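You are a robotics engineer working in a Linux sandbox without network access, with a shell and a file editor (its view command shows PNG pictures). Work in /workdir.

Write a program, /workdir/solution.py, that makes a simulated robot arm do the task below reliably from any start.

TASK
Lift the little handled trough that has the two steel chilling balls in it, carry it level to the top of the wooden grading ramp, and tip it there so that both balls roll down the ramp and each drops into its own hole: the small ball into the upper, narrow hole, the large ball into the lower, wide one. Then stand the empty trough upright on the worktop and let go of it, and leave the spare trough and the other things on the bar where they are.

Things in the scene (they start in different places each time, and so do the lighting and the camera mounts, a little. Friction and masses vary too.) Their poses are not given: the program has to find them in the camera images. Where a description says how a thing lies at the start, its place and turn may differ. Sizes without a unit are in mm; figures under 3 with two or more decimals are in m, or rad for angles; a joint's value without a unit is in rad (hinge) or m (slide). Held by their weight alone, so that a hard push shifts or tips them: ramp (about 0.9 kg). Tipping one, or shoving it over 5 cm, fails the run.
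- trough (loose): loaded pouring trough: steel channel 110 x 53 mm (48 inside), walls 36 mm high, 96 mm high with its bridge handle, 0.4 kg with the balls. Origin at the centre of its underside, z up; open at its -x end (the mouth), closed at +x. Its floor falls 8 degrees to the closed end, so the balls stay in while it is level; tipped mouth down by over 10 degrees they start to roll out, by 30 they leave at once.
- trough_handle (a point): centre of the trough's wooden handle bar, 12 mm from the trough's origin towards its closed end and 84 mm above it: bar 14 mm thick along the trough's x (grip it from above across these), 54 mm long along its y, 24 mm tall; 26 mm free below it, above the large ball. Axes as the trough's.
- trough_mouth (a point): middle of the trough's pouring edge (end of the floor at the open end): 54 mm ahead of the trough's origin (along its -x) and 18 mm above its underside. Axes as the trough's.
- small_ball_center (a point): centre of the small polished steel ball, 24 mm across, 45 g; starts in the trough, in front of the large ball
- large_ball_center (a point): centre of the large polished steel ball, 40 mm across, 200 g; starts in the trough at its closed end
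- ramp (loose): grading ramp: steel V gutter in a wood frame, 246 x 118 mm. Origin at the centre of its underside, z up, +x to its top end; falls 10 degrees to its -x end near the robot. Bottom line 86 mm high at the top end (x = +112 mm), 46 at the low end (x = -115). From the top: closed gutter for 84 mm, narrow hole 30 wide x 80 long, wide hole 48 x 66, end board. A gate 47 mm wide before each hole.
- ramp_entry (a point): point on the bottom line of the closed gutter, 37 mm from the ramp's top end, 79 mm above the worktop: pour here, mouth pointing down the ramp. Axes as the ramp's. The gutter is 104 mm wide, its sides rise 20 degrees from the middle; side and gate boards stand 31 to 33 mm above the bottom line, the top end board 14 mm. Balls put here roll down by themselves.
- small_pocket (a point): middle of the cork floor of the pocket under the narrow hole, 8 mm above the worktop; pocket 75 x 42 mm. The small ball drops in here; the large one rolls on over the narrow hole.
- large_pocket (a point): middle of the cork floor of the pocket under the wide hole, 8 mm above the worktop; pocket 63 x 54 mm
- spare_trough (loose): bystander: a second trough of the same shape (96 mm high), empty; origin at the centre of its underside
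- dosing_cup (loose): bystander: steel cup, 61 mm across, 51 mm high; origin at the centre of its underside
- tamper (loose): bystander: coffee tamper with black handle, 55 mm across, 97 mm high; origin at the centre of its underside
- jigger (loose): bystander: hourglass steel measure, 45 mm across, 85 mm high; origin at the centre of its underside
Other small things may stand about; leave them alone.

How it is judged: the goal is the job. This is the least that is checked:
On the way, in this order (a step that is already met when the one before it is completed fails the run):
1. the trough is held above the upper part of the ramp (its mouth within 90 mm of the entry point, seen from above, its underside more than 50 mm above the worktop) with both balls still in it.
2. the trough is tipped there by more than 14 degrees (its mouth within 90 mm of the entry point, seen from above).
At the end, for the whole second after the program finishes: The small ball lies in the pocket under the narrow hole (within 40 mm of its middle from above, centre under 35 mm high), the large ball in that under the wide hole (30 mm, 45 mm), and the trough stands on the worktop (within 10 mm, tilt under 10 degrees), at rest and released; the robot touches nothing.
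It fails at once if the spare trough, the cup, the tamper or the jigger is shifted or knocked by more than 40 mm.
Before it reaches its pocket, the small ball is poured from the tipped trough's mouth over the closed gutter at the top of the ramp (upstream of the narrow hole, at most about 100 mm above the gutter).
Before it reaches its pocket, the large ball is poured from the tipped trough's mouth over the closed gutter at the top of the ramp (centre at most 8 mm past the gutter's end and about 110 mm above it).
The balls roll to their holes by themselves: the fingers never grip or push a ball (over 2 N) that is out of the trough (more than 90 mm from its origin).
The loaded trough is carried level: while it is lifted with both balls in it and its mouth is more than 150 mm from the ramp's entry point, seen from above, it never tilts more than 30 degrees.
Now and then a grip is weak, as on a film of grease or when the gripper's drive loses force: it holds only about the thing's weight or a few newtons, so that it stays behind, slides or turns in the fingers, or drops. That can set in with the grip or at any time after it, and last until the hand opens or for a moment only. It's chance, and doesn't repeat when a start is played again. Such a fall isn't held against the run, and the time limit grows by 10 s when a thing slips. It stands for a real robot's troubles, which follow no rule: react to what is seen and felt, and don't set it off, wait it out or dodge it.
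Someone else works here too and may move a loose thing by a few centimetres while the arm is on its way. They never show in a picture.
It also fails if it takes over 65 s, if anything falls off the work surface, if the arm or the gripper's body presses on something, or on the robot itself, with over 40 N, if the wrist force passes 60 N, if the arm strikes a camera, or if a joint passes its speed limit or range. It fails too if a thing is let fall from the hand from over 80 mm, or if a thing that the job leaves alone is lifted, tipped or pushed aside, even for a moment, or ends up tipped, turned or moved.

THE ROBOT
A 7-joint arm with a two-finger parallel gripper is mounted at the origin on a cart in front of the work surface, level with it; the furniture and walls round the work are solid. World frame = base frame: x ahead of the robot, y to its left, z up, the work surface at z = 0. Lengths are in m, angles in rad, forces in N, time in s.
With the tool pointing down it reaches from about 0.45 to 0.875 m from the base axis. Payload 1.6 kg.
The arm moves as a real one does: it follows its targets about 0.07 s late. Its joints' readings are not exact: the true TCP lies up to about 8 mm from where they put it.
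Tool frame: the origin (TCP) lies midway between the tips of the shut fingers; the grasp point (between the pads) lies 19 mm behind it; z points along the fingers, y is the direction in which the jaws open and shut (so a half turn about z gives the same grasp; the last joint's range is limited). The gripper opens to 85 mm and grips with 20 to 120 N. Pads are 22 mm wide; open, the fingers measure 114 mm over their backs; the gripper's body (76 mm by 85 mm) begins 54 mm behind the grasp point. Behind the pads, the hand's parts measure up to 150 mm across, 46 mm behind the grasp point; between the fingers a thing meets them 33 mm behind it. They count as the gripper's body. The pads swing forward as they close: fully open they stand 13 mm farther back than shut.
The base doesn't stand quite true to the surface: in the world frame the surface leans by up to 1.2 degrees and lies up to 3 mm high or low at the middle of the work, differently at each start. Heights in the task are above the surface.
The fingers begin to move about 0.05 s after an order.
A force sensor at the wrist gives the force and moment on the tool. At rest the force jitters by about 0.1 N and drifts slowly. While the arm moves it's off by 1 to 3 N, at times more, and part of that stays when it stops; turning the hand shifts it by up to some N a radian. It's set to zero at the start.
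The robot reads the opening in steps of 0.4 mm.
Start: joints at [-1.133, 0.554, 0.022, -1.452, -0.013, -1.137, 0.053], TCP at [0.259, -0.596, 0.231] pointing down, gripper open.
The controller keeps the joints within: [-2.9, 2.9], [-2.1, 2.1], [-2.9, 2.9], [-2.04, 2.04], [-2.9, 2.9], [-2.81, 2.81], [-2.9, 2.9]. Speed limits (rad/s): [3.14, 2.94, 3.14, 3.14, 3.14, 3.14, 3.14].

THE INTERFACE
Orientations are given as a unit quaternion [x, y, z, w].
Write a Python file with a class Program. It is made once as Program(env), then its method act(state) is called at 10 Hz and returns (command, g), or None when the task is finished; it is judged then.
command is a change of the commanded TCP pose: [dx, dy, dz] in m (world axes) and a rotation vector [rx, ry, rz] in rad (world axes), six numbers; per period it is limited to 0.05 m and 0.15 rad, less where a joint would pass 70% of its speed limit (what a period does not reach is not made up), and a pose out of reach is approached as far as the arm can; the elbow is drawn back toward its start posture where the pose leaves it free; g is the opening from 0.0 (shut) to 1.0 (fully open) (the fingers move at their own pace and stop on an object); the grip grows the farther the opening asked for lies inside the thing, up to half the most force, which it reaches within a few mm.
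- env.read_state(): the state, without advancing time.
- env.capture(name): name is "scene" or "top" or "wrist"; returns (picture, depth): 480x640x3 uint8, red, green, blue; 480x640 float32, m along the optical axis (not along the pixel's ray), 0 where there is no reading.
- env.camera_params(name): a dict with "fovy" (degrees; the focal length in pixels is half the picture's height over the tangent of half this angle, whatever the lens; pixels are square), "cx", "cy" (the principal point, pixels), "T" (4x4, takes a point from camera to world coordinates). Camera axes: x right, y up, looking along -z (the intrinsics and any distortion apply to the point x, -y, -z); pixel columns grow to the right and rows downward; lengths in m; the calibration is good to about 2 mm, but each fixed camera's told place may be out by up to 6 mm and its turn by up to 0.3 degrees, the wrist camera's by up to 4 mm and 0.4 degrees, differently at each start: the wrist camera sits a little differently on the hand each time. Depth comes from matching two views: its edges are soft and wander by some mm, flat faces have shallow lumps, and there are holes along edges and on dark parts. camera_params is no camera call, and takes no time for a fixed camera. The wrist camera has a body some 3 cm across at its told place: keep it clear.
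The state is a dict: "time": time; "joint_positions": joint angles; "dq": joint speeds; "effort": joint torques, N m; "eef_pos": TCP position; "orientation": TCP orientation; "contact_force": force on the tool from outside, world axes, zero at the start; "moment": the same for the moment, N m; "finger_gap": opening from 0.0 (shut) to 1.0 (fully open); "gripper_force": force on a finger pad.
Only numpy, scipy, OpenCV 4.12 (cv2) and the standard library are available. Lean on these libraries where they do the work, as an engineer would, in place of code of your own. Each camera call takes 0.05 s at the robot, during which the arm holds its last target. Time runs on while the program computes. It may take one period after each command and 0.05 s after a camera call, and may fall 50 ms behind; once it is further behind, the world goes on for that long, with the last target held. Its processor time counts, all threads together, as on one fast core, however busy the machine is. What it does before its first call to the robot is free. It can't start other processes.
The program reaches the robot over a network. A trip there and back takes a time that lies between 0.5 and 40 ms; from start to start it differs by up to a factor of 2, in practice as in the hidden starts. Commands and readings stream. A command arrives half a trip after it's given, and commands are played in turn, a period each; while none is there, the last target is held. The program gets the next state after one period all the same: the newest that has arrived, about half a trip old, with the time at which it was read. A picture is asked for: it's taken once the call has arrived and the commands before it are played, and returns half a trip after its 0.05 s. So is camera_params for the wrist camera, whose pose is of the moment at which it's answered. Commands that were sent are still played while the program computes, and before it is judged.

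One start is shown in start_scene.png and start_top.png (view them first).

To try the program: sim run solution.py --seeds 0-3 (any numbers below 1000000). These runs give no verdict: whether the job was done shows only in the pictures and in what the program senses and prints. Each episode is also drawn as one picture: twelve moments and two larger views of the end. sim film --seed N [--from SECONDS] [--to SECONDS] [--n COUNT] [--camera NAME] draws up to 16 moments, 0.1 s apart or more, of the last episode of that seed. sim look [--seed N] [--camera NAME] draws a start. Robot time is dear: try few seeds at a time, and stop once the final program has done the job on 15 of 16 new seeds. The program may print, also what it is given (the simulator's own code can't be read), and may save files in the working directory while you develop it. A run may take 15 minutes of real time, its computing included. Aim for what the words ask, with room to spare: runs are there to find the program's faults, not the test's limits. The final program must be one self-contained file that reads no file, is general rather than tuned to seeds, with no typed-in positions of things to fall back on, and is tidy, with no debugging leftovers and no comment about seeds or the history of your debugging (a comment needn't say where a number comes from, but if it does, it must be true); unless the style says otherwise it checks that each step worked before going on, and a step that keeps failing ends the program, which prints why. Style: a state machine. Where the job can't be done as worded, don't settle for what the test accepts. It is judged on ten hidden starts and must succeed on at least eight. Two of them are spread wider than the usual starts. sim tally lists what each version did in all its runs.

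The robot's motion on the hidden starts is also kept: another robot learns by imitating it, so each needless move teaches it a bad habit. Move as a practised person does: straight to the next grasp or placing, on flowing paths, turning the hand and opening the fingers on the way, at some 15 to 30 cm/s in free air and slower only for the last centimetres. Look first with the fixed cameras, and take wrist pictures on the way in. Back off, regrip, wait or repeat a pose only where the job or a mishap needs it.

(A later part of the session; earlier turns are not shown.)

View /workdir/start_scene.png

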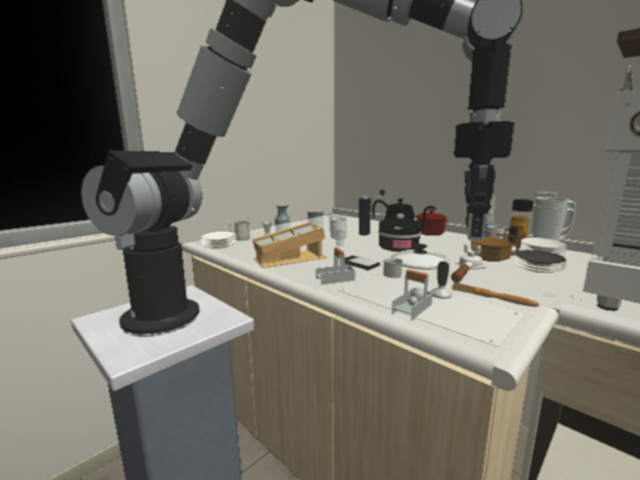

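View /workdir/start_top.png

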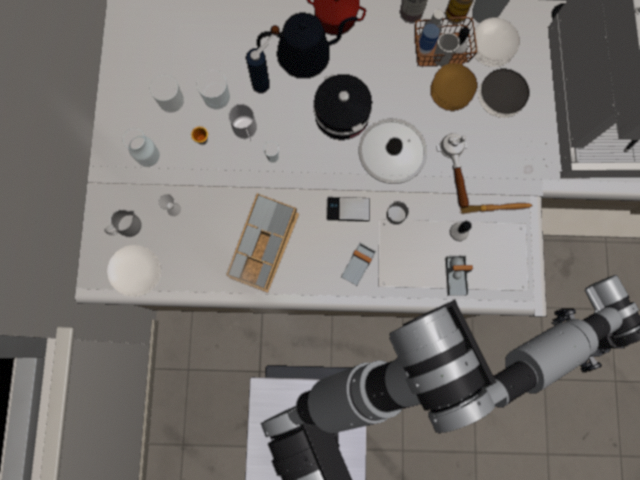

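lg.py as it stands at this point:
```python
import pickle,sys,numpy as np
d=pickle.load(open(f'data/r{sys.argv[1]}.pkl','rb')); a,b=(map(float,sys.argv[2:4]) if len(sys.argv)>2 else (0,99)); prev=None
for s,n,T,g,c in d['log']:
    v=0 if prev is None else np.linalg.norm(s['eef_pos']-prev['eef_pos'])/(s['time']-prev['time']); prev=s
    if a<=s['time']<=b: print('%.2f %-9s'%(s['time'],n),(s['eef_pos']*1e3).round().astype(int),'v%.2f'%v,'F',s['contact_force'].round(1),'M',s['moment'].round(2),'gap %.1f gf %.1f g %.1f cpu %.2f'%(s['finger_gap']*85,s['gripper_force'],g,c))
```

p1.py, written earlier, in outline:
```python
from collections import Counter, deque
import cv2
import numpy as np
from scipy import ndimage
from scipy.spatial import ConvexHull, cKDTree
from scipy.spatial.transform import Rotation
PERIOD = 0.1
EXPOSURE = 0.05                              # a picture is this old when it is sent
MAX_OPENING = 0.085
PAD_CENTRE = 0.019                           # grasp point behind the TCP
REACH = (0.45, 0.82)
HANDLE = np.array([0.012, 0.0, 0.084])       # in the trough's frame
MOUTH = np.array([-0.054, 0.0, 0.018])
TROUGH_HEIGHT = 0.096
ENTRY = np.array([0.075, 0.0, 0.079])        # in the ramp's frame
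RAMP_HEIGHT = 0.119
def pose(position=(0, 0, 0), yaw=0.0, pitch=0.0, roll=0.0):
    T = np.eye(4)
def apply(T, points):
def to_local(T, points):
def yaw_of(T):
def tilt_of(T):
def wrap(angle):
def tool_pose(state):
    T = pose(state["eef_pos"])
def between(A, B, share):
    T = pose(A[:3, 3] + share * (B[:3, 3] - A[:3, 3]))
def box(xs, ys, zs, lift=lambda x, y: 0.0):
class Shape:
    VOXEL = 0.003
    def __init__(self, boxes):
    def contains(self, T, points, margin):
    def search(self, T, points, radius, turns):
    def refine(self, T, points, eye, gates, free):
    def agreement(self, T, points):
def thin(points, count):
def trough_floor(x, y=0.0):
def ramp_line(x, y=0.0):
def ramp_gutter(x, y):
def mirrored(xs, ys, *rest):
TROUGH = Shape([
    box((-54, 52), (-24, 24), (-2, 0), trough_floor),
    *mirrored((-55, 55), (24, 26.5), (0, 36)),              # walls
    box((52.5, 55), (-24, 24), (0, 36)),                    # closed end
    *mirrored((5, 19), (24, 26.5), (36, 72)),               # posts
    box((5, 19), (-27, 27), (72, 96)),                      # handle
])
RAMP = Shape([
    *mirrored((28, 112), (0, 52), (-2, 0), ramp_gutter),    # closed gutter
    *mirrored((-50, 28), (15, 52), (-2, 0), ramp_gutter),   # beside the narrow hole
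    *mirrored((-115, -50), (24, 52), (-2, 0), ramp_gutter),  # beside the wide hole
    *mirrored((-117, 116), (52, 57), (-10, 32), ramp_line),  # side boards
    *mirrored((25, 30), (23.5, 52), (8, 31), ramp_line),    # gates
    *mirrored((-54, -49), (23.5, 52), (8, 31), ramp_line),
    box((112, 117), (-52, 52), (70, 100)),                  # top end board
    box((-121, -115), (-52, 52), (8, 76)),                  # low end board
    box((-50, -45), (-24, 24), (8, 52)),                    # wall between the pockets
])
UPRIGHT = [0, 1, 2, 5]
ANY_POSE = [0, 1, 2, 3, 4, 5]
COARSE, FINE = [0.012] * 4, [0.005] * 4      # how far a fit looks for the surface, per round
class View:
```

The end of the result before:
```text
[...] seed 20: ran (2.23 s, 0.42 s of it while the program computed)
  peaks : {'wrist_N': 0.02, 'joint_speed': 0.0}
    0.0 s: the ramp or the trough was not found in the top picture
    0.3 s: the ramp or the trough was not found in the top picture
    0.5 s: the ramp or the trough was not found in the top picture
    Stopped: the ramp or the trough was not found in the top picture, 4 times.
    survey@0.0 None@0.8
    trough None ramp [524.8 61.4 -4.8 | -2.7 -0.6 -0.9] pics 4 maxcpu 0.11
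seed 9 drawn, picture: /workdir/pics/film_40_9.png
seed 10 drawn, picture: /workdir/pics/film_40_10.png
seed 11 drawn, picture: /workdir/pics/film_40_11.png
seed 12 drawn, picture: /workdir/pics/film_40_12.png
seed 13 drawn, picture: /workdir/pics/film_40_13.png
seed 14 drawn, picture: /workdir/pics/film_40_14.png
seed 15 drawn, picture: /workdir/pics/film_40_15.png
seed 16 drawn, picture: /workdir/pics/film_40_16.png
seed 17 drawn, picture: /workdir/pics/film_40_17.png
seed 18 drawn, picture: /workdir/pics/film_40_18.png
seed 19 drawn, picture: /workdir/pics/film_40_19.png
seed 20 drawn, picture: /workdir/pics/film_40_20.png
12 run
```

```bash
cd /workdir; python3 - <<'E'
import cv2,numpy as np,pickle
ims=[]
for k in (9,10,11,17):
    im=cv2.imread(f'pics/film_40_{k}.png'); ims.append(cv2.resize(im[850:985,760:960],None,fx=4,fy=4,interpolation=cv2.INTER_CUBIC))
cv2.imwrite('pics/b.png',np.vstack([np.hstack(ims[:2]),np.hstack(ims[2:])]))
rgb=pickle.load(open('data/r20.pkl','rb'))['pics'][0][1][0]; hsv=cv2.cvtColor(rgb,cv2.COLOR_RGB2HSV)
w=(hsv[...,0]>=3)&(hsv[...,0]<=25)&(hsv[...,1]>95)
cv2.imwrite('pics/a.png',cv2.resize(np.vstack([rgb[160:330,200:560,::-1],np.dstack([w*255]*3).astype('u1')[160:330,200:560]]),None,fx=3,fy=3,interpolation=0))
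E
python3 lg.py 13 4.9 11
```

View /workdir/pics/b.png

View /workdir/pics/a.png

```text
4.93 carry     [529 -56 186] v0.23 F [ 0.4  1.1 -3.8] M [-0.05  0.05 -0.02] gap 13.0 gf 58.6 g 0.0 cpu 0.00
5.03 carry     [542 -37 192] v0.23 F [ 0.5  1.2 -3.7] M [-0.01  0.03 -0.02] gap 13.0 gf 58.6 g 0.0 cpu 0.00
5.13 carry     [555 -18 195] v0.24 F [ 1.4  1.6 -4.3] M [ 0.02  0.03 -0.02] gap 13.0 gf 58.5 g 0.0 cpu 0.00
5.23 carry     [569   2 198] v0.24 F [ 1.   2.2 -4.3] M [ 0.02  0.04 -0.01] gap 13.0 gf 58.5 g 0.0 cpu 0.00
5.33 carry     [582  22 201] v0.24 F [ 1.2  1.2 -3.8] M [ 0.01  0.05 -0.02] gap 13.0 gf 58.5 g 0.0 cpu 0.00
5.43 carry     [595  41 204] v0.24 F [ 0.4  2.1 -4.1] M [ 0.    0.05 -0.03] gap 13.0 gf 58.5 g 0.0 cpu 0.00
5.53 carry     [609  61 206] v0.24 F [ 1.2  1.6 -3.4] M [ 0.02  0.05 -0.04] gap 13.0 gf 58.5 g 0.0 cpu 0.00
5.63 carry     [622  81 207] v0.24 F [ 0.3  2.5 -4.4] M [ 0.02  0.05 -0.02] gap 13.0 gf 58.5 g 0.0 cpu 0.03
5.78 pour      [635 101 208] v0.16 F [ 0.   0.7 -5.2] M [-0.15  0.3  -0.04] gap 13.0 gf 58.5 g 0.0 cpu 0.05
5.88 pour      [648 118 210] v0.22 F [ 1.7  2.3 -3.1] M [ 0.04 -0.03 -0.01] gap 13.0 gf 58.6 g 0.0 cpu 0.00
5.98 pour      [657 132 209] v0.17 F [ 1.7  3.7 -3.6] M [ 0.16 -0.04 -0.01] gap 13.0 gf 58.5 g 0.0 cpu 0.00
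6.08 pour      [658 137 206] v0.06 F [ 2.   3.3 -3.5] M [ 0.16  0.01 -0.01] gap 13.0 gf 58.6 g 0.0 cpu 0.00
6.18 pour      [655 134 202] v0.06 F [ 2.1  3.4 -4. ] M [ 0.2  -0.    0.02] gap 13.0 gf 58.5 g 0.0 cpu 0.03
6.34 pour      [651 127 200] v0.05 F [ 2.6  2.5 -3.4] M [ 0.05  0.   -0.01] gap 13.0 gf 58.6 g 0.0 cpu 0.04
6.44 pour      [646 124 194] v0.08 F [ 0.8  1.1 -4.5] M [-0.03  0.25 -0.03] gap 13.0 gf 58.6 g 0.0 cpu 0.00
6.54 pour      [643 124 190] v0.05 F [ 1.6  1.6 -4.4] M [ 0.02  0.26 -0.01] gap 13.0 gf 58.6 g 0.0 cpu 0.00
6.64 pour      [640 125 188] v0.04 F [ 0.4  1.9 -5.1] M [ 0.05  0.3  -0.  ] gap 13.0 gf 58.5 g 0.0 cpu 0.00
6.74 pour      [638 126 187] v0.03 F [-0.2  1.8 -5.2] M [0.06 0.35 0.02] gap 13.0 gf 58.6 g 0.0 cpu 0.00
6.84 pour      [636 126 186] v0.02 F [ 0.6  1.8 -4.7] M [0.07 0.38 0.  ] gap 13.0 gf 58.6 g 0.0 cpu 0.00
6.94 pour      [633 127 187] v0.02 F [-0.   2.8 -5.3] M [0.06 0.4  0.01] gap 13.0 gf 58.6 g 0.0 cpu 0.00
7.04 pour      [631 128 187] v0.02 F [ 0.9  1.2 -5.2] M [0.08 0.41 0.  ] gap 13.0 gf 58.6 g 0.0 cpu 0.00
7.14 pour      [629 128 189] v0.03 F [ 0.5  2.1 -5.2] M [0.07 0.39 0.01] gap 13.0 gf 58.6 g 0.0 cpu 0.00
7.24 pour      [626 129 190] v0.03 F [-0.2  2.5 -4.5] M [0.06 0.39 0.02] gap 13.0 gf 58.7 g 0.0 cpu 0.00
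7.34 pour      [625 129 192] v0.03 F [-0.2  2.  -2.6] M [0.06 0.39 0.03] gap 13.0 gf 60.8 g 0.0 cpu 0.00
7.44 pour      [623 130 193] v0.02 F [-0.4  2.  -2.8] M [0.06 0.43 0.02] gap 13.0 gf 60.4 g 0.0 cpu 0.00
7.54 pour      [622 130 194] v0.01 F [-0.4  2.2 -2.6] M [0.05 0.45 0.02] gap 13.0 gf 60.7 g 0.0 cpu 0.00
7.64 put_down  [622 131 195] v0.00 F [-0.4  2.  -2.8] M [0.06 0.44 0.02] gap 13.0 gf 60.4 g 0.0 cpu 0.03
7.79 put_down  [622 130 194] v0.01 F [-0.5  2.2 -2.7] M [0.03 0.45 0.01] gap 13.0 gf 60.7 g 0.0 cpu 0.00
7.89 put_down  [622 130 193] v0.00 F [-0.8  2.3 -3.4] M [0.06 0.47 0.02] gap 13.0 gf 60.7 g 0.0 cpu 0.00
7.99 put_down  [624 129 196] v0.04 F [-0.6  1.8 -3.2] M [0.06 0.41 0.03] gap 13.0 gf 60.7 g 0.0 cpu 0.00
8.09 put_down  [626 126 201] v0.06 F [-0.1  2.5 -2.2] M [0.11 0.28 0.03] gap 13.0 gf 60.7 g 0.0 cpu 0.00
8.19 put_down  [624 117 205] v0.10 F [ 1.3  3.1 -2. ] M [0.09 0.16 0.03] gap 13.0 gf 60.7 g 0.0 cpu 0.00
8.29 put_down  [616 103 207] v0.17 F [ 0.5  2.5 -3. ] M [ 0.04  0.21 -0.  ] gap 13.0 gf 60.7 g 0.0 cpu 0.00
8.39 put_down  [603  86 208] v0.21 F [ 0.9  2.7 -2.1] M [ 0.04  0.12 -0.02] gap 13.0 gf 60.7 g 0.0 cpu 0.00
8.49 put_down  [587  68 208] v0.24 F [ 0.2  1.9 -2.3] M [0.02 0.14 0.01] gap 13.0 gf 60.7 g 0.0 cpu 0.00
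8.59 put_down  [571  50 208] v0.24 F [ 0.6  2.  -2.2] M [0.02 0.11 0.01] gap 13.0 gf 60.7 g 0.0 cpu 0.00
8.69 put_down  [556  33 206] v0.23 F [ 0.9  2.  -1.5] M [ 0.01  0.07 -0.01] gap 13.0 gf 60.7 g 0.0 cpu 0.00
8.79 put_down  [542  17 202] v0.22 F [ 0.5  2.3 -0.9] M [ 0.01  0.06 -0.02] gap 13.0 gf 60.4 g 0.0 cpu 0.00
8.89 put_down  [529   1 192] v0.22 F [-0.1  1.1 -0.7] M [-0.01  0.06 -0.01] gap 13.0 gf 60.8 g 0.0 cpu 0.00
8.99 put_down  [519 -11 178] v0.21 F [ 0.1  0.8 -1. ] M [-0.03  0.01 -0.02] gap 13.0 gf 60.8 g 0.0 cpu 0.00
9.09 put_down  [511 -20 158] v0.23 F [ 0.7  1.5 -1.3] M [-0.    0.01 -0.01] gap 13.0 gf 60.8 g 0.0 cpu 0.02
9.24 put_down  [505 -27 135] v0.17 F [ 2.   2.4 -0.6] M [ 0.04 -0.06 -0.03] gap 13.0 gf 60.7 g 0.0 cpu 0.00
9.34 put_down  [501 -31 115] v0.21 F [ 0.6  1.3 -1.8] M [-0.03 -0.01 -0.03] gap 13.0 gf 60.7 g 0.0 cpu 0.00
9.44 put_down  [498 -34  95] v0.21 F [ 1.1  2.3 -1.4] M [ 0.    0.01 -0.02] gap 13.0 gf 60.7 g 0.0 cpu 0.00
9.54 put_down  [497 -36  80] v0.15 F [ 1.3  0.9 -2.1] M [-0.01 -0.   -0.04] gap 13.0 gf 60.7 g 0.0 cpu 0.00
9.64 put_down  [496 -36  72] v0.08 F [ 1.3  1.9 -1.6] M [ 0.   -0.02 -0.05] gap 13.0 gf 60.7 g 0.0 cpu 0.00
9.74 put_down  [497 -35  69] v0.04 F [ 1.5  1.9 -1.2] M [ 0.   -0.03 -0.04] gap 13.0 gf 60.7 g 0.0 cpu 0.00
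9.84 put_down  [497 -35  67] v0.01 F [ 1.6  1.8 -1.2] M [ 0.   -0.02 -0.04] gap 13.0 gf 60.7 g 0.0 cpu 0.00
9.94 put_down  [497 -35  67] v0.01 F [ 1.6  1.9 -1.1] M [ 0.02 -0.02 -0.03] gap 13.0 gf 60.7 g 0.0 cpu 0.00
10.04 put_down  [497 -35  66] v0.00 F [ 1.4  1.8 -1.2] M [ 0.   -0.03 -0.02] gap 13.0 gf 60.7 g 0.0 cpu 0.00
10.14 put_down  [497 -35  66] v0.00 F [ 1.6  1.6 -1.3] M [ 0.01 -0.02 -0.03] gap 13.0 gf 60.7 g 0.0 cpu 0.00
10.24 put_down  [497 -35  65] v0.01 F [ 1.6  1.9 -1.1] M [ 0.01 -0.02 -0.03] gap 13.0 gf 60.7 g 0.0 cpu 0.00
10.34 release   [497 -35  65] v0.01 F [-2.5  1.  19.5] M [-0.04  0.62 -0.01] gap 13.0 gf 63.7 g 0.6 cpu 0.00
10.44 release   [497 -35  65] v0.00 F [1.7 1.8 0.9] M [-0.02 -0.04 -0.02] gap 18.7 gf 0.0 g 0.6 cpu 0.00
10.54 locate    [496 -35  65] v0.00 F [1.4 1.9 0.6] M [ 0.   -0.03 -0.02] gap 33.6 gf 0.0 g 0.6 cpu 0.00
10.64 locate    [496 -36  65] v0.01 F [ 1.4  1.7 -0.1] M [ 0.01 -0.01 -0.02] gap 48.5 gf 0.0 g 0.6 cpu 0.00
10.74 locate    [496 -36  70] v0.05 F [ 1.3  2.1 -0.7] M [ 0.   -0.   -0.03] gap 52.7 gf 0.0 g 0.6 cpu 0.00
10.84 locate    [496 -36  81] v0.11 F [ 1.6  2.  -0.7] M [ 0.01 -0.01 -0.03] gap 52.7 gf 0.0 g 0.6 cpu 0.00
10.94 locate    [496 -36 100] v0.19 F [0.9 2.  0.5] M [ 0.   -0.01 -0.03] gap 52.7 gf 0.0 g 0.6 cpu 0.00
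```

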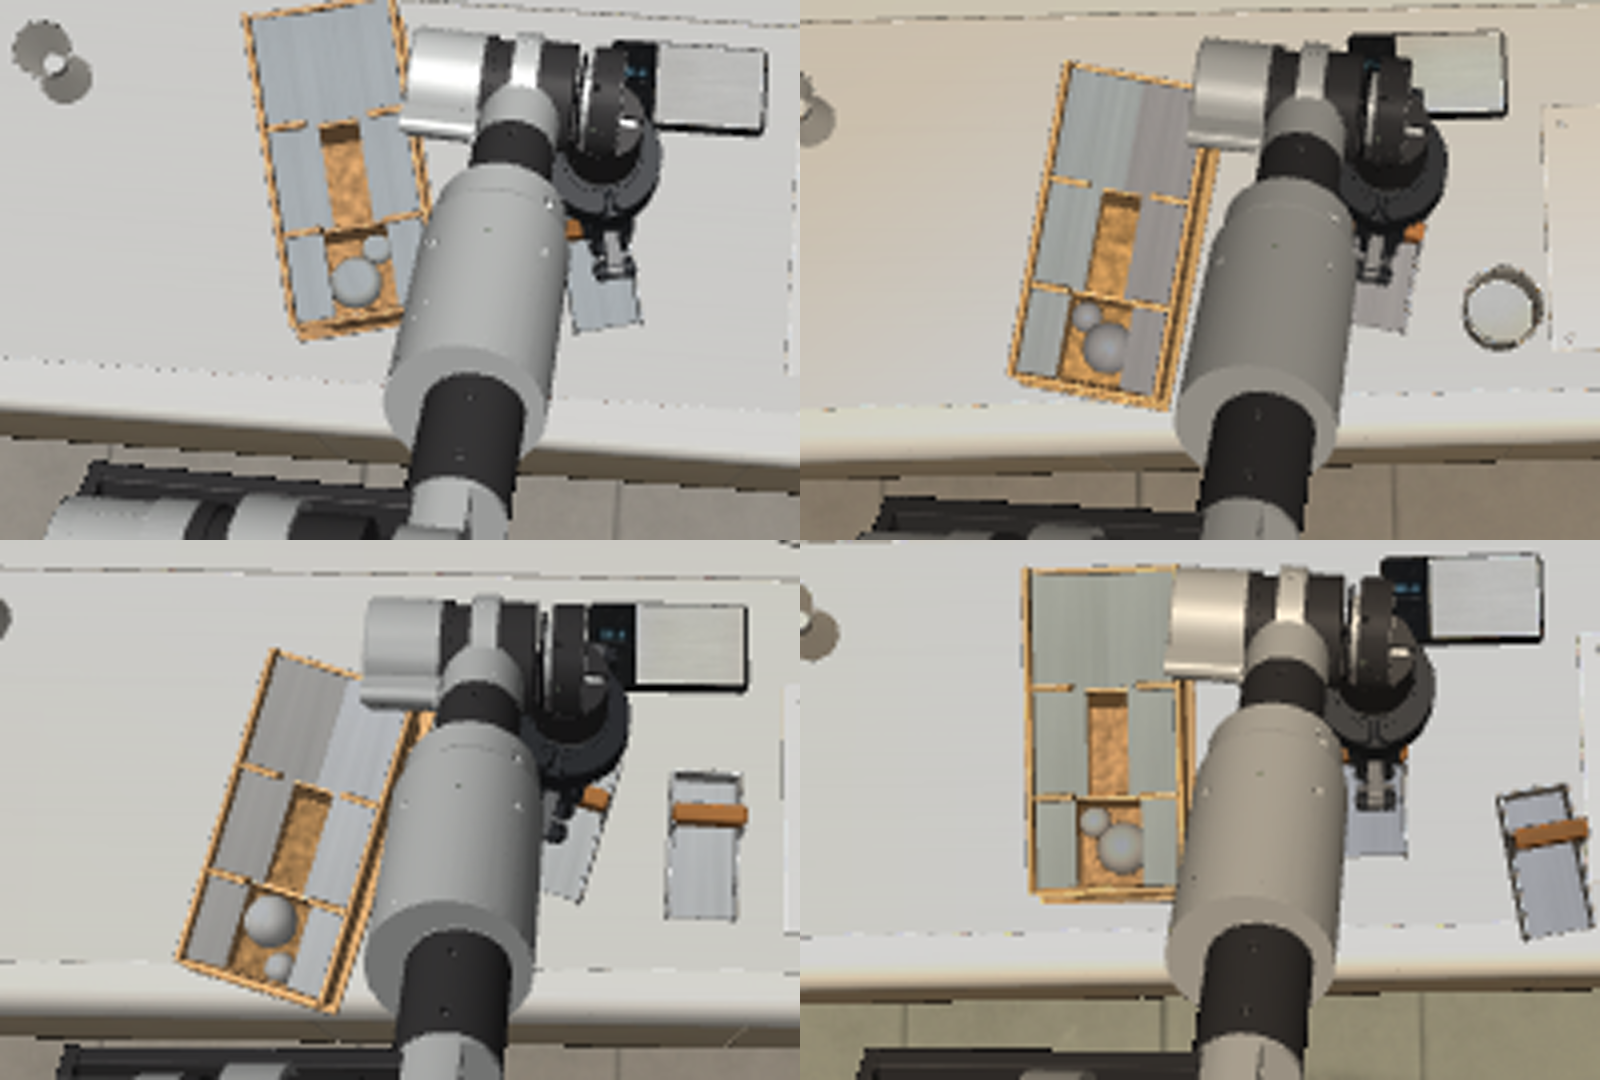

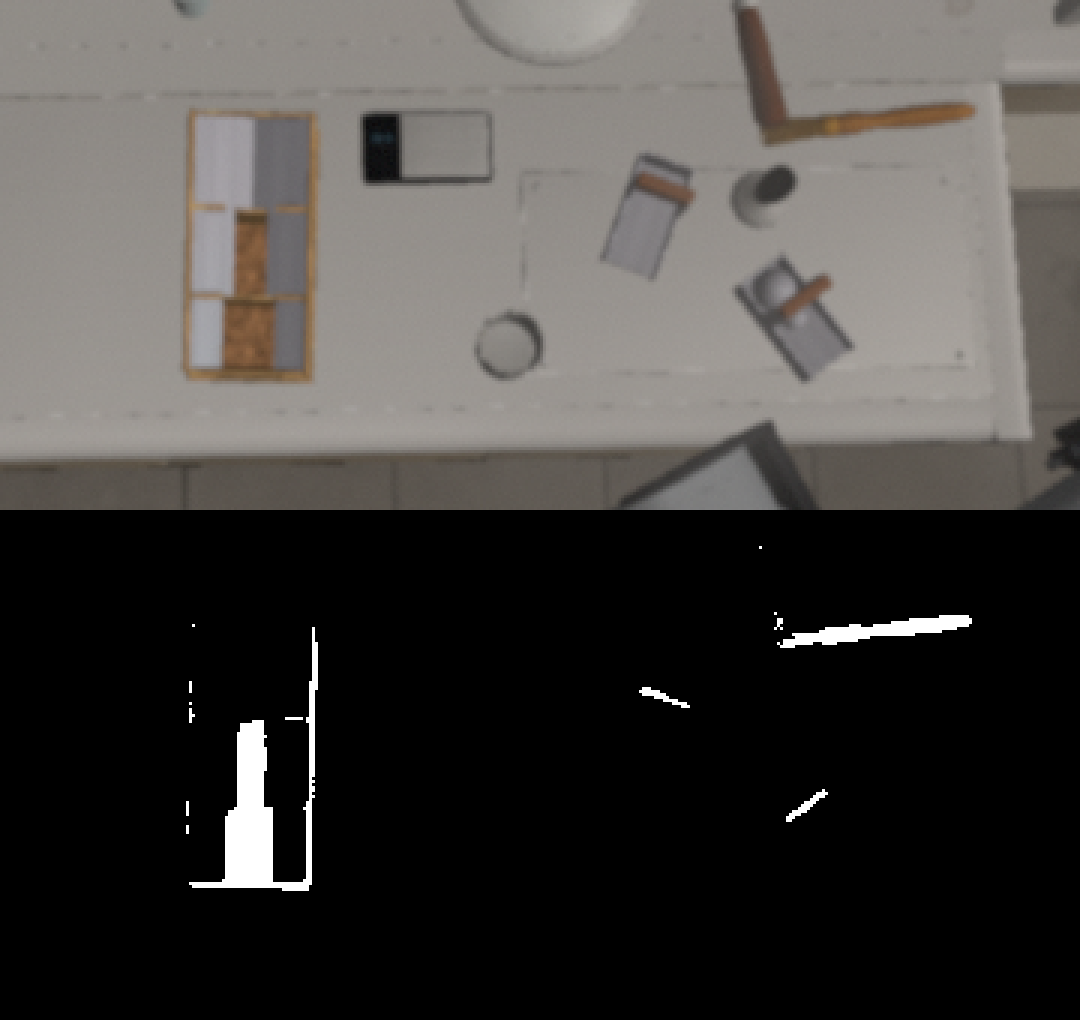

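```bash
cd /workdir; sim film --seed 10 --from 6.9 --to 8.0 --n 12 --camera wrist; sim film --seed 17 --from 6.8 --to 7.9 --n 12 --camera wrist; sim film --seed 11 --from 7.0 --to 8.1 --n 12 --camera scene; sim film --seed 11 --from 7.0 --to 8.1 --n 12 --camera nope; ls -t pics | head -4
```

```text
picture: /workdir/pics/part_3_10.png
picture: /workdir/pics/part_4_17.png
picture: /workdir/pics/part_5_11.png
part_5_11.png
part_4_17.png
part_3_10.png
a.png
refused: cameras: scene, top, wrist
```

View /workdir/pics/part_3_10.png

View /workdir/pics/part_4_17.png

```bash
cd /workdir; python3 -c "import mujoco" ; cat > t4.py <<'E'
from p1 import *
import pickle
for k in list(range(1,20)):
    d=pickle.load(open(f'data/r{k}.pkl','rb')); x=[p[3] for p in d['pics'] if p[3]][-2]; ih,ramp=x[1],x[3]; o=[]
    for s,n,*_ in d['log']:
        if n=='pour':
            T=np.linalg.inv(ramp)@tool_pose(s)@ih; o.append((np.degrees(tilt_of(tool_pose(s)@ih)),*apply(T,MOUTH)*1e3,np.degrees(yaw_of(T)),s['gripper_force']))
    o=np.array(o); print(k,'tips',o[-13:-3,0].round().astype(int),'mouth',o[-6,1:5].round(1))
E
python3 t4.py
```

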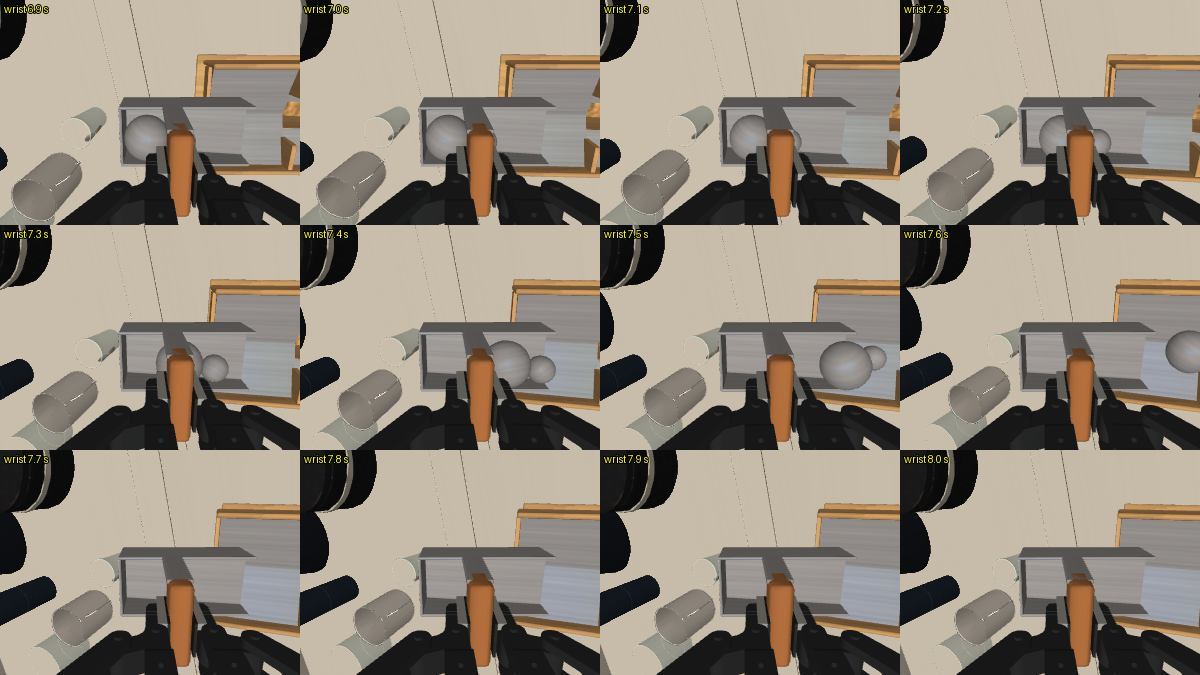

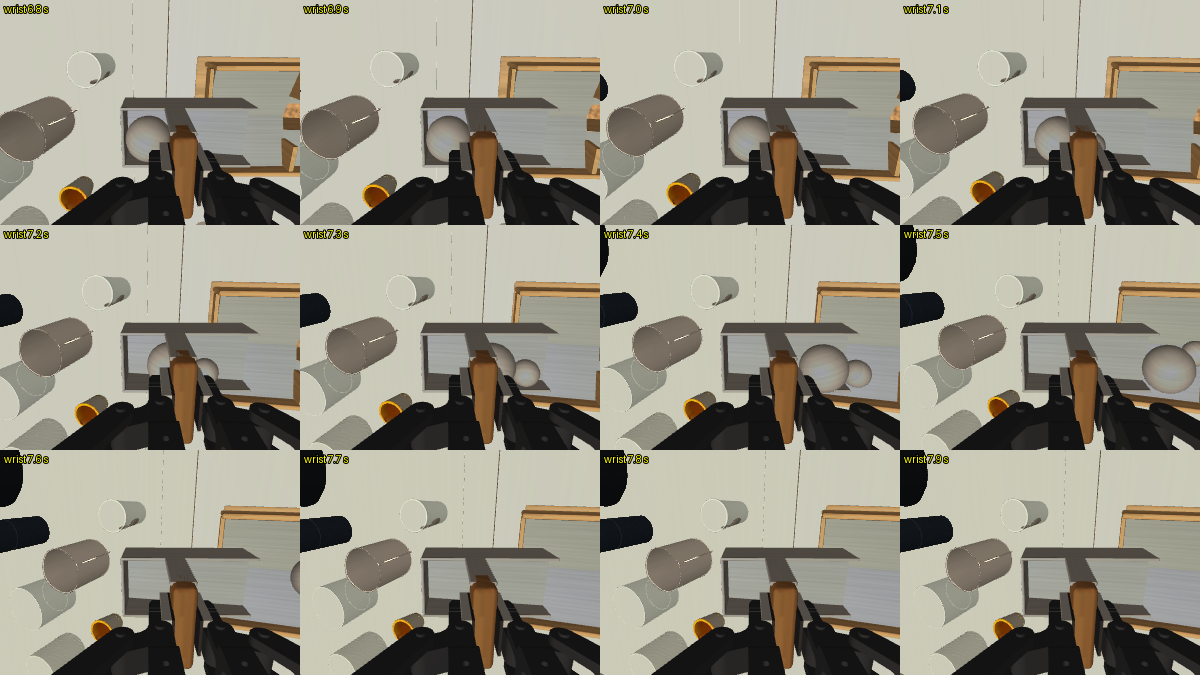

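```text
1 tips [ 6  8 10 12 14 16 18 20 22 24] mouth [ 84.6  -0.4 122.1  -0.3]
2 tips [ 5  7 10 12 14 16 18 20 22 24] mouth [ 8.510e+01 -1.100e+00  1.232e+02  1.000e-01]
3 tips [ 5  7  9 11 13 15 17 19 21 23] mouth [ 83.9  -0.8 122.8   0. ]
4 tips [ 5  7  9 11 13 15 17 20 22 24] mouth [ 8.400e+01 -7.000e-01  1.223e+02 -1.000e-01]
5 tips [ 5  7  9 11 13 15 17 19 22 24] mouth [ 8.360e+01 -1.000e-01  1.216e+02  1.000e-01]
6 tips [ 5  7  9 11 13 15 17 19 21 23] mouth [ 8.360e+01 -8.000e-01  1.223e+02 -1.000e-01]
7 tips [ 4  6  8 10 13 15 17 19 21 23] mouth [ 8.280e+01 -1.300e+00  1.233e+02  1.000e-01]
8 tips [ 6  8 10 12 14 16 18 20 22 24] mouth [ 8.500e+01  1.000e-01  1.226e+02 -4.000e-01]
9 tips [ 3  5  7  9 11 13 15 17 19 21] mouth [ 8.390e+01 -5.000e-01  1.228e+02 -1.000e-01]
10 tips [ 3  5  7  9 11 13 15 17 19 21] mouth [ 83.2   0.5 122.   -0.2]
11 tips [ 1  3  5  7  9 11 13 15 17 19] mouth [ 8.280e+01  1.000e-01  1.236e+02 -1.000e-01]
12 tips [ 3  4  6  8 10 12 14 16 19 21] mouth [ 83.5  -0.4 123.5  -0.3]
13 tips [ 3  5  6  9 11 13 15 17 19 21] mouth [ 83.2  -1.1 123.8  -0.3]
14 tips [ 3  5  7  9 11 13 15 17 19 21] mouth [ 8.380e+01 -8.000e-01  1.227e+02 -1.000e-01]
15 tips [ 2  3  5  7  9 11 13 15 18 20] mouth [ 82.5  -1.1 122.6   0.3]
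16 tips [ 3  5  6  8 10 12 15 17 19 21] mouth [ 83.3  -0.2 123.3  -0.5]
17 tips [ 3  4  6  8 10 12 14 16 19 21] mouth [ 82.9  -0.4 122.7   0. ]
18 tips [ 3  5  7  9 11 13 15 17 19 21] mouth [ 8.370e+01 -6.000e-01  1.225e+02 -1.000e-01]
19 tips [ 2  4  6  8 10 12 14 16 18 20] mouth [ 82.5  -0.2 123.   -0.3]
```

```bash
cd /workdir; which gcc cc clang g++ tcc; cat > balls.py <<'E'
"""Offline two-ball model (mm-level geometry from the task text and my wrist scans)."""
import numpy as np
from scipy.spatial.transform import Rotation as Ro
from multiprocessing import Pool
def B(xs,ys,zs,R=np.eye(3),o=(0,0,0)):
    a=np.array([xs,ys,zs],float)/1e3; return (R,np.array(o)/1e3+R@a.mean(1),np.ptp(a,axis=1)/2)
S=Ro.from_euler('y',-10,degrees=True).as_matrix(); O=(0,0,66.25); c=np.cos(np.radians(20)); RB=[]
for s in (1,-1):
    G=S@Ro.from_euler('x',20*s,degrees=True).as_matrix()
    for xs,y0 in (((28.4,114),0),((-51,28.4),15),((-117,-51),24)): RB.append(B(xs,(s*y0/c,s*56),(-2,0),G,O))
    RB+=[B((-120,118),(s*52,s*57),(-10,32),S,O),B((30,35),(s*23.5,s*52),(8,31),S,O),B((-50,-45),(s*23.5,s*52),(8,31),S,O),B((-46,30),(s*21,s*26),(0,55)),B((-115,-50),(s*27,s*32),(0,48))]
RB+=[B((112,117),(-52,52),(70,100)),B((-125,-114),(-52,52),(8,76)),B((-50,-46),(-24,24),(8,52)),B((29,33),(-24,24),(8,66)),B((-123,123),(-59,59),(-20,8))]
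F=Ro.from_euler('y',8,degrees=True).as_matrix()
TB=[B((0,108),(-24,24),(-3,0),F,(-54,0,18)),B((-55,55),(24,30),(0,36)),B((-55,55),(-30,-24),(0,36)),B((52,60),(-24,24),(0,36))]
def pack(L): return [np.array(x) for x in zip(*L)]
RB,TB=pack(RB),pack(TB)
def cr(a,b): return np.stack([a[...,1]*b[...,2]-a[...,2]*b[...,1],a[...,2]*b[...,0]-a[...,0]*b[...,2],a[...,0]*b[...,1]-a[...,1]*b[...,0]],-1)
def hits(p,r,Bx):
    R,c,h=Bx; l=(p@R.transpose(1,0,2).reshape(3,-1)).reshape(len(p),-1,3)-np.einsum('bi,bij->bj',c,R); d=l-np.clip(l,-h,h); n=np.sqrt((d*d).sum(-1))
    i,b=np.nonzero((n<r[:,None])&(n>1e-9)); return i,np.einsum('kij,kj->ki',R[b],d[i,b]/n[i,b,None]),r[i]-n[i,b]
def run(a):
    name,keys,N=a; keys=np.array(keys,float); rg=np.random.default_rng(0); dt=5e-4; T=keys[-1,0]+1.1; t=np.arange(-.5,T,dt)
    q=np.stack([np.interp(t,keys[:,0],keys[:,i]) for i in range(1,6)],1)   # tip, roll, x, y, z of mouth
    k=np.bartlett(int(.6/dt)); k/=k.sum(); q=np.stack([np.convolve(np.pad(x,len(k),'edge'),k,'same')[len(k):-len(k)] for x in q.T],1)
    Rt=Ro.from_euler('YX',np.c_[-q[:,0],q[:,1]],degrees=True).as_matrix(); ot=q[:,2:]/1e3-Rt@[-.054,0,.018]
    two=lambda x:np.concatenate([x,x]); r=np.repeat([.012,.02],N); m=np.repeat([.045,.2],N)*rg.uniform(.85,1.15,2*N); I=.4*m*r*r
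    E=two(Ro.from_rotvec(rg.normal(0,1,(N,3))*np.radians([.6,.6,.7])).as_matrix()); off=two(rg.normal(0,1,(N,3))*[.002,.0015,.001]); M=np.array([.083,0,.122])
    mu=two(rg.uniform(.25,.8,N)); w0=two(rg.uniform(200,500,N)); ze=two(rg.uniform(.5,1,N)); rr=two(rg.uniform(0,.02,N))
    ys=np.where(rg.random(N)<.7,rg.choice([-1,1],N),rg.uniform(-1,1,N))*.012; yl=-np.sign(ys)*rg.uniform(-.002,.004,N)
    x=np.r_[.032-np.sqrt(.0312**2-(ys-yl)**2),np.full(N,.032)]; l=np.c_[x,np.r_[ys,yl],.018-(x+.054)*.1405+r*1.01]
    def W(i,l,s=slice(None)): return np.einsum('kij,kj->ki',E[s],l@Rt[i].T+ot[i]-M)+M+off[s]
    p=W(0,l); v=np.zeros_like(p); w=v.copy(); out=np.full(2*N,np.nan); tip=out.copy(); land=out.copy(); touch=np.zeros(N,bool)
    def force(n,pen,vr,me,s):
        vn=(vr*n).sum(1); fn=np.maximum(me*(w0[s]**2*pen-2*ze[s]*w0[s]*vn),0); vt=vr-vn[:,None]*n; sp=np.linalg.norm(vt,axis=1)+1e-9
        return n*fn[:,None]-vt*(np.minimum(mu[s]*fn,.12*me*sp/dt)/sp)[:,None],fn
    for i in range(len(t)-1):
        f=np.zeros_like(p); f[:,2]=-9.81*m; tq=np.zeros_like(p)
        l=(np.einsum('kji,kj->ki',E,p-M-off)+M-ot[i])@Rt[i]
        new=np.isnan(out)&(l[:,0]<-.054); out[new]=t[i]; tip[new]=q[i,0]
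        j,n,pen=hits(l,r,TB); n=np.einsum('kij,kj->ki',E[j],n@Rt[i].T); vs=(W(i+1,l[j],j)-W(i,l[j],j))/dt
        if np.isfinite(out).any():
            j2,n2,p2=hits(p,r,RB); fresh=j2[np.isnan(land[j2])]; land[fresh]=p[fresh,0]
            j,n,pen,vs=np.r_[j,j2],np.r_[n,n2],np.r_[pen,p2],np.r_[vs,0*n2]
        arm=-n*r[j,None]; g,fn=force(n,pen,v[j]+cr(w[j],arm)-vs,m[j],j); np.add.at(f,j,g)
        np.add.at(tq,j,cr(arm,g)-w[j]*(rr[j]*r[j]*fn/(np.linalg.norm(w[j],axis=1)+.3))[:,None])
        d=p[:N]-p[N:]; dn=np.linalg.norm(d,axis=1); j=np.flatnonzero(dn<.032); n=d[j]/dn[j,None]; J=j+N
        g,fn=force(n,.032-dn[j],v[j]+cr(w[j],-n*.012)-v[J]-cr(w[J],n*.02),.037,j); f[j]+=g; f[J]-=g; tq[j]+=cr(-n*.012,g); tq[J]+=cr(n*.02,-g)
        touch[j]|=np.isfinite(land[j])
        v+=f/m[:,None]*dt; w+=tq/I[:,None]*dt; p+=v*dt
    oks=(p[:N,0]>-.047)&(p[:N,2]<.035)&(p[:N,2]>0); okl=(p[N:,0]<-.05)&(p[N:,2]<.045)&(p[N:,2]>0)
    return '%-26s small %.3f large %.3f touch %.2f gap %.3f tip small %.1f (min %.1f) large %.1f land large %.0f (min %.0f)'%(name,oks.mean(),okl.mean(),touch.mean(),np.nanmedian(out[N:]-out[:N]),np.nanmedian(tip[:N]),np.nanmin(tip[:N]),np.nanmedian(tip[N:]),np.nanmedian(land[N:])*1e3,np.nanmin(land[N:])*1e3)
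def prof(rate,x=83,y=0,z=122,roll=0,top=25):
    return [(0,0,0,x,y,159),(.3,6,roll,x,y,z+11),(.3+10/rate,16,roll,x,y,z),(.3+(top-6)/rate,top,roll,x,y,z)]
def many(d,N=200):
    with Pool(4) as P:
        for s in P.imap(run,[(k,v,N) for k,v in d.items()]): print(s,flush=True)
if __name__=='__main__':
    many({'now':prof(20.6),'rate12':prof(12,top=21),'rate8':prof(8,top=19),'rate5':prof(5,top=17),'x95':prof(20.6,x=95,z=126),'x60':prof(20.6,x=60),'z116':prof(20.6,z=116),'roll4':prof(20.6,roll=-4,y=-9),'roll4 r12':prof(12,roll=-4,y=-9,top=21),'roll4 r12 y-12':prof(12,roll=-4,y=-12,top=21),'roll6 r12':prof(12,roll=-6,y=-9,top=21),'roll4 r12 x92':prof(12,roll=-4,y=-9,top=21,x=92,z=125)})
E
export OPENBLAS_NUM_THREADS=1; time python3 balls.py
```

```text
now                        small 0.870 large 1.000 touch 0.82 gap 0.081 tip small 19.1 (min 17.3) large 20.8 land large 41 (min 34)
rate12                     small 0.620 large 1.000 touch 0.64 gap 0.099 tip small 15.8 (min 14.0) large 17.1 land large 47 (min 40)
rate8                      small 0.460 large 1.000 touch 0.59 gap 0.118 tip small 14.1 (min 12.3) large 15.1 land large 49 (min 43)
rate5                      small 0.405 large 1.000 touch 0.60 gap 0.142 tip small 12.5 (min 10.7) large 13.3 land large 50 (min 44)
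x95                        small 0.760 large 1.000 touch 0.88 gap 0.081 tip small 19.1 (min 17.3) large 20.8 land large 52 (min 44)
x60                        small 0.985 large 1.000 touch 0.41 gap 0.081 tip small 19.1 (min 17.3) large 20.8 land large 22 (min -30)
z116                       small 0.940 large 1.000 touch 0.84 gap 0.081 tip small 19.1 (min 17.3) large 20.7 land large 44 (min 35)
roll4                      small 0.690 large 1.000 touch 0.49 gap 0.115 tip small 19.3 (min 17.2) large 21.6 land large 43 (min 36)
roll4 r12                  small 0.810 large 1.000 touch 0.24 gap 0.143 tip small 16.1 (min 14.0) large 17.8 land large 47 (min 42)
roll4 r12 y-12             small 0.935 large 1.000 touch 0.10 gap 0.143 tip small 16.1 (min 14.0) large 17.8 land large 48 (min 42)
roll6 r12                  small 0.795 large 0.995 touch 0.27 gap 0.140 tip small 16.1 (min 14.0) large 17.8 land large 48 (min 40)
roll4 r12 x92              small 0.955 large 1.000 touch 0.10 gap 0.143 tip small 16.1 (min 14.1) large 17.8 land large 56 (min 50)
which: no gcc in (/usr/local/sbin:/usr/local/bin:/usr/sbin:/usr/bin:/sbin:/bin)
which: no cc in (/usr/local/sbin:/usr/local/bin:/usr/sbin:/usr/bin:/sbin:/bin)
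which: no clang in (/usr/local/sbin:/usr/local/bin:/usr/sbin:/usr/bin:/sbin:/bin)
which: no g++ in (/usr/local/sbin:/usr/local/bin:/usr/sbin:/usr/bin:/sbin:/bin)
which: no tcc in (/usr/local/sbin:/usr/local/bin:/usr/sbin:/usr/bin:/sbin:/bin)

real	0m14.854s
user	0m53.280s
sys	0m0.111s
```

```bash
cd /workdir; cat > b2.py <<'E'
from balls import *
def pr(rate,x,y,z,roll,top=24,pre=.5):
    return [(0,0,0,x,y,159),(.25,3,roll,x,y,z+20),(pre,6,roll,x,y,z+11),(pre+10/rate,16,roll,x,y,z),(pre+(top-6)/rate,top,roll,x,y,z)]
d={}
for rate in (12,20):
  for x in (72,83,92):
    for roll in (-4,-7):
      for y in (-9,-12,-15): d[f'r{rate} x{x} roll{roll} y{y}']=pr(rate,x,y,120+(x-72)*.25,roll)
for rate in (20,30,45):
  for x in (68,75): d[f'r{rate} x{x} plain']=pr(rate,x,0,117,0,top=30,pre=.3)
many(d,300)
E
export OPENBLAS_NUM_THREADS=1; time python3 b2.py
```

```text
r12 x72 roll-4 y-9         small 0.803 large 1.000 touch 0.26 gap 0.127 tip small 16.3 (min 13.5) large 17.9 land large 37 (min 29)
r12 x72 roll-4 y-12        small 0.830 large 1.000 touch 0.19 gap 0.127 tip small 16.3 (min 13.5) large 17.9 land large 39 (min 34)
r12 x72 roll-4 y-15        small 0.927 large 1.000 touch 0.08 gap 0.127 tip small 16.3 (min 13.5) large 17.9 land large 42 (min 37)
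r12 x72 roll-7 y-9         small 0.863 large 0.997 touch 0.22 gap 0.112 tip small 16.5 (min 13.1) large 17.9 land large 37 (min 30)
r12 x72 roll-7 y-12        small 0.833 large 0.997 touch 0.20 gap 0.112 tip small 16.5 (min 13.1) large 17.9 land large 39 (min 33)
r12 x72 roll-7 y-15        small 0.943 large 0.993 touch 0.06 gap 0.112 tip small 16.5 (min 13.1) large 17.9 land large 41 (min 35)
r12 x83 roll-4 y-9         small 0.773 large 1.000 touch 0.31 gap 0.127 tip small 16.3 (min 13.5) large 17.9 land large 47 (min 40)
r12 x83 roll-4 y-12        small 0.877 large 1.000 touch 0.17 gap 0.127 tip small 16.3 (min 13.5) large 17.9 land large 48 (min 40)
r12 x83 roll-4 y-15        small 0.903 large 1.000 touch 0.11 gap 0.127 tip small 16.3 (min 13.5) large 17.9 land large 48 (min 42)
r12 x83 roll-7 y-9         small 0.820 large 0.997 touch 0.29 gap 0.112 tip small 16.5 (min 13.1) large 17.9 land large 48 (min 40)
r12 x83 roll-7 y-12        small 0.873 large 0.997 touch 0.20 gap 0.112 tip small 16.5 (min 13.1) large 17.9 land large 48 (min 41)
r12 x83 roll-7 y-15        small 0.937 large 0.997 touch 0.10 gap 0.112 tip small 16.5 (min 13.1) large 17.9 land large 48 (min 41)
r12 x92 roll-4 y-9         small 0.963 large 1.000 touch 0.10 gap 0.127 tip small 16.3 (min 13.5) large 17.9 land large 56 (min 49)
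r12 x92 roll-4 y-12        small 0.997 large 1.000 touch 0.04 gap 0.127 tip small 16.3 (min 13.5) large 17.9 land large 56 (min 49)
r12 x92 roll-4 y-15        small 0.983 large 1.000 touch 0.05 gap 0.127 tip small 16.3 (min 13.5) large 17.9 land large 57 (min 49)
r12 x92 roll-7 y-9         small 0.943 large 0.997 touch 0.16 gap 0.112 tip small 16.5 (min 13.1) large 17.9 land large 56 (min 49)
r12 x92 roll-7 y-12        small 0.990 large 0.997 touch 0.08 gap 0.112 tip small 16.5 (min 13.1) large 17.9 land large 57 (min 50)
r12 x92 roll-7 y-15        small 0.983 large 0.997 touch 0.02 gap 0.112 tip small 16.5 (min 13.1) large 17.9 land large 57 (min 50)
r20 x72 roll-4 y-9         small 0.853 large 1.000 touch 0.38 gap 0.111 tip small 19.3 (min 16.5) large 21.4 land large 34 (min 25)
r20 x72 roll-4 y-12        small 0.933 large 1.000 touch 0.17 gap 0.111 tip small 19.3 (min 16.5) large 21.4 land large 38 (min 29)
r20 x72 roll-4 y-15        small 0.910 large 1.000 touch 0.09 gap 0.111 tip small 19.3 (min 16.5) large 21.4 land large 40 (min 35)
r20 x72 roll-7 y-9         small 0.867 large 1.000 touch 0.62 gap 0.099 tip small 19.5 (min 16.0) large 21.4 land large 34 (min 25)
r20 x72 roll-7 y-12        small 0.927 large 1.000 touch 0.29 gap 0.099 tip small 19.5 (min 16.0) large 21.4 land large 38 (min 29)
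r20 x72 roll-7 y-15        small 0.930 large 0.997 touch 0.09 gap 0.099 tip small 19.5 (min 16.0) large 21.4 land large 40 (min 35)
r20 x83 roll-4 y-9         small 0.710 large 1.000 touch 0.59 gap 0.111 tip small 19.3 (min 16.5) large 21.4 land large 43 (min 35)
r20 x83 roll-4 y-12        small 0.880 large 1.000 touch 0.28 gap 0.111 tip small 19.3 (min 16.5) large 21.4 land large 43 (min 37)
r20 x83 roll-4 y-15        small 0.803 large 1.000 touch 0.23 gap 0.111 tip small 19.3 (min 16.5) large 21.4 land large 45 (min 40)
r20 x83 roll-7 y-9         small 0.747 large 1.000 touch 0.65 gap 0.100 tip small 19.5 (min 16.0) large 21.4 land large 44 (min 36)
r20 x83 roll-7 y-12        small 0.900 large 1.000 touch 0.42 gap 0.100 tip small 19.5 (min 16.0) large 21.4 land large 44 (min 37)
r20 x83 roll-7 y-15        small 0.887 large 1.000 touch 0.18 gap 0.100 tip small 19.5 (min 16.0) large 21.4 land large 45 (min 40)
r20 x92 roll-4 y-9         small 0.840 large 1.000 touch 0.47 gap 0.111 tip small 19.3 (min 16.5) large 21.4 land large 52 (min 44)
r20 x92 roll-4 y-12        small 0.923 large 1.000 touch 0.27 gap 0.111 tip small 19.3 (min 16.5) large 21.4 land large 52 (min 45)
r20 x92 roll-4 y-15        small 0.840 large 1.000 touch 0.31 gap 0.111 tip small 19.3 (min 16.5) large 21.4 land large 53 (min 45)
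r20 x92 roll-7 y-9         small 0.847 large 1.000 touch 0.58 gap 0.100 tip small 19.5 (min 16.0) large 21.4 land large 52 (min 45)
r20 x92 roll-7 y-12        small 0.950 large 1.000 touch 0.41 gap 0.100 tip small 19.5 (min 16.0) large 21.4 land large 53 (min 46)
r20 x92 roll-7 y-15        small 0.897 large 1.000 touch 0.32 gap 0.100 tip small 19.5 (min 16.0) large 21.4 land large 53 (min 46)
r20 x68 plain              small 0.983 large 1.000 touch 0.44 gap 0.082 tip small 18.9 (min 17.3) large 20.6 land large 32 (min -15)
r20 x75 plain              small 0.983 large 1.000 touch 0.67 gap 0.082 tip small 18.9 (min 17.3) large 20.6 land large 37 (min 28)
r30 x68 plain              small 1.000 large 1.000 touch 0.70 gap 0.071 tip small 22.2 (min 20.6) large 24.3 land large 29 (min -39)
r30 x75 plain              small 0.993 large 1.000 touch 0.78 gap 0.071 tip small 22.2 (min 20.6) large 24.3 land large 34 (min -5)
r45 x68 plain              small 1.000 large 1.000 touch 0.85 gap 0.062 tip small 25.6 (min 24.2) large 27.4 land large 27 (min -56)
r45 x75 plain              small 0.997 large 1.000 touch 0.87 gap 0.062 tip small 25.6 (min 24.2) large 27.4 land large 32 (min -32)

real	1m11.175s
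user	4m25.665s
sys	0m7.090s
```

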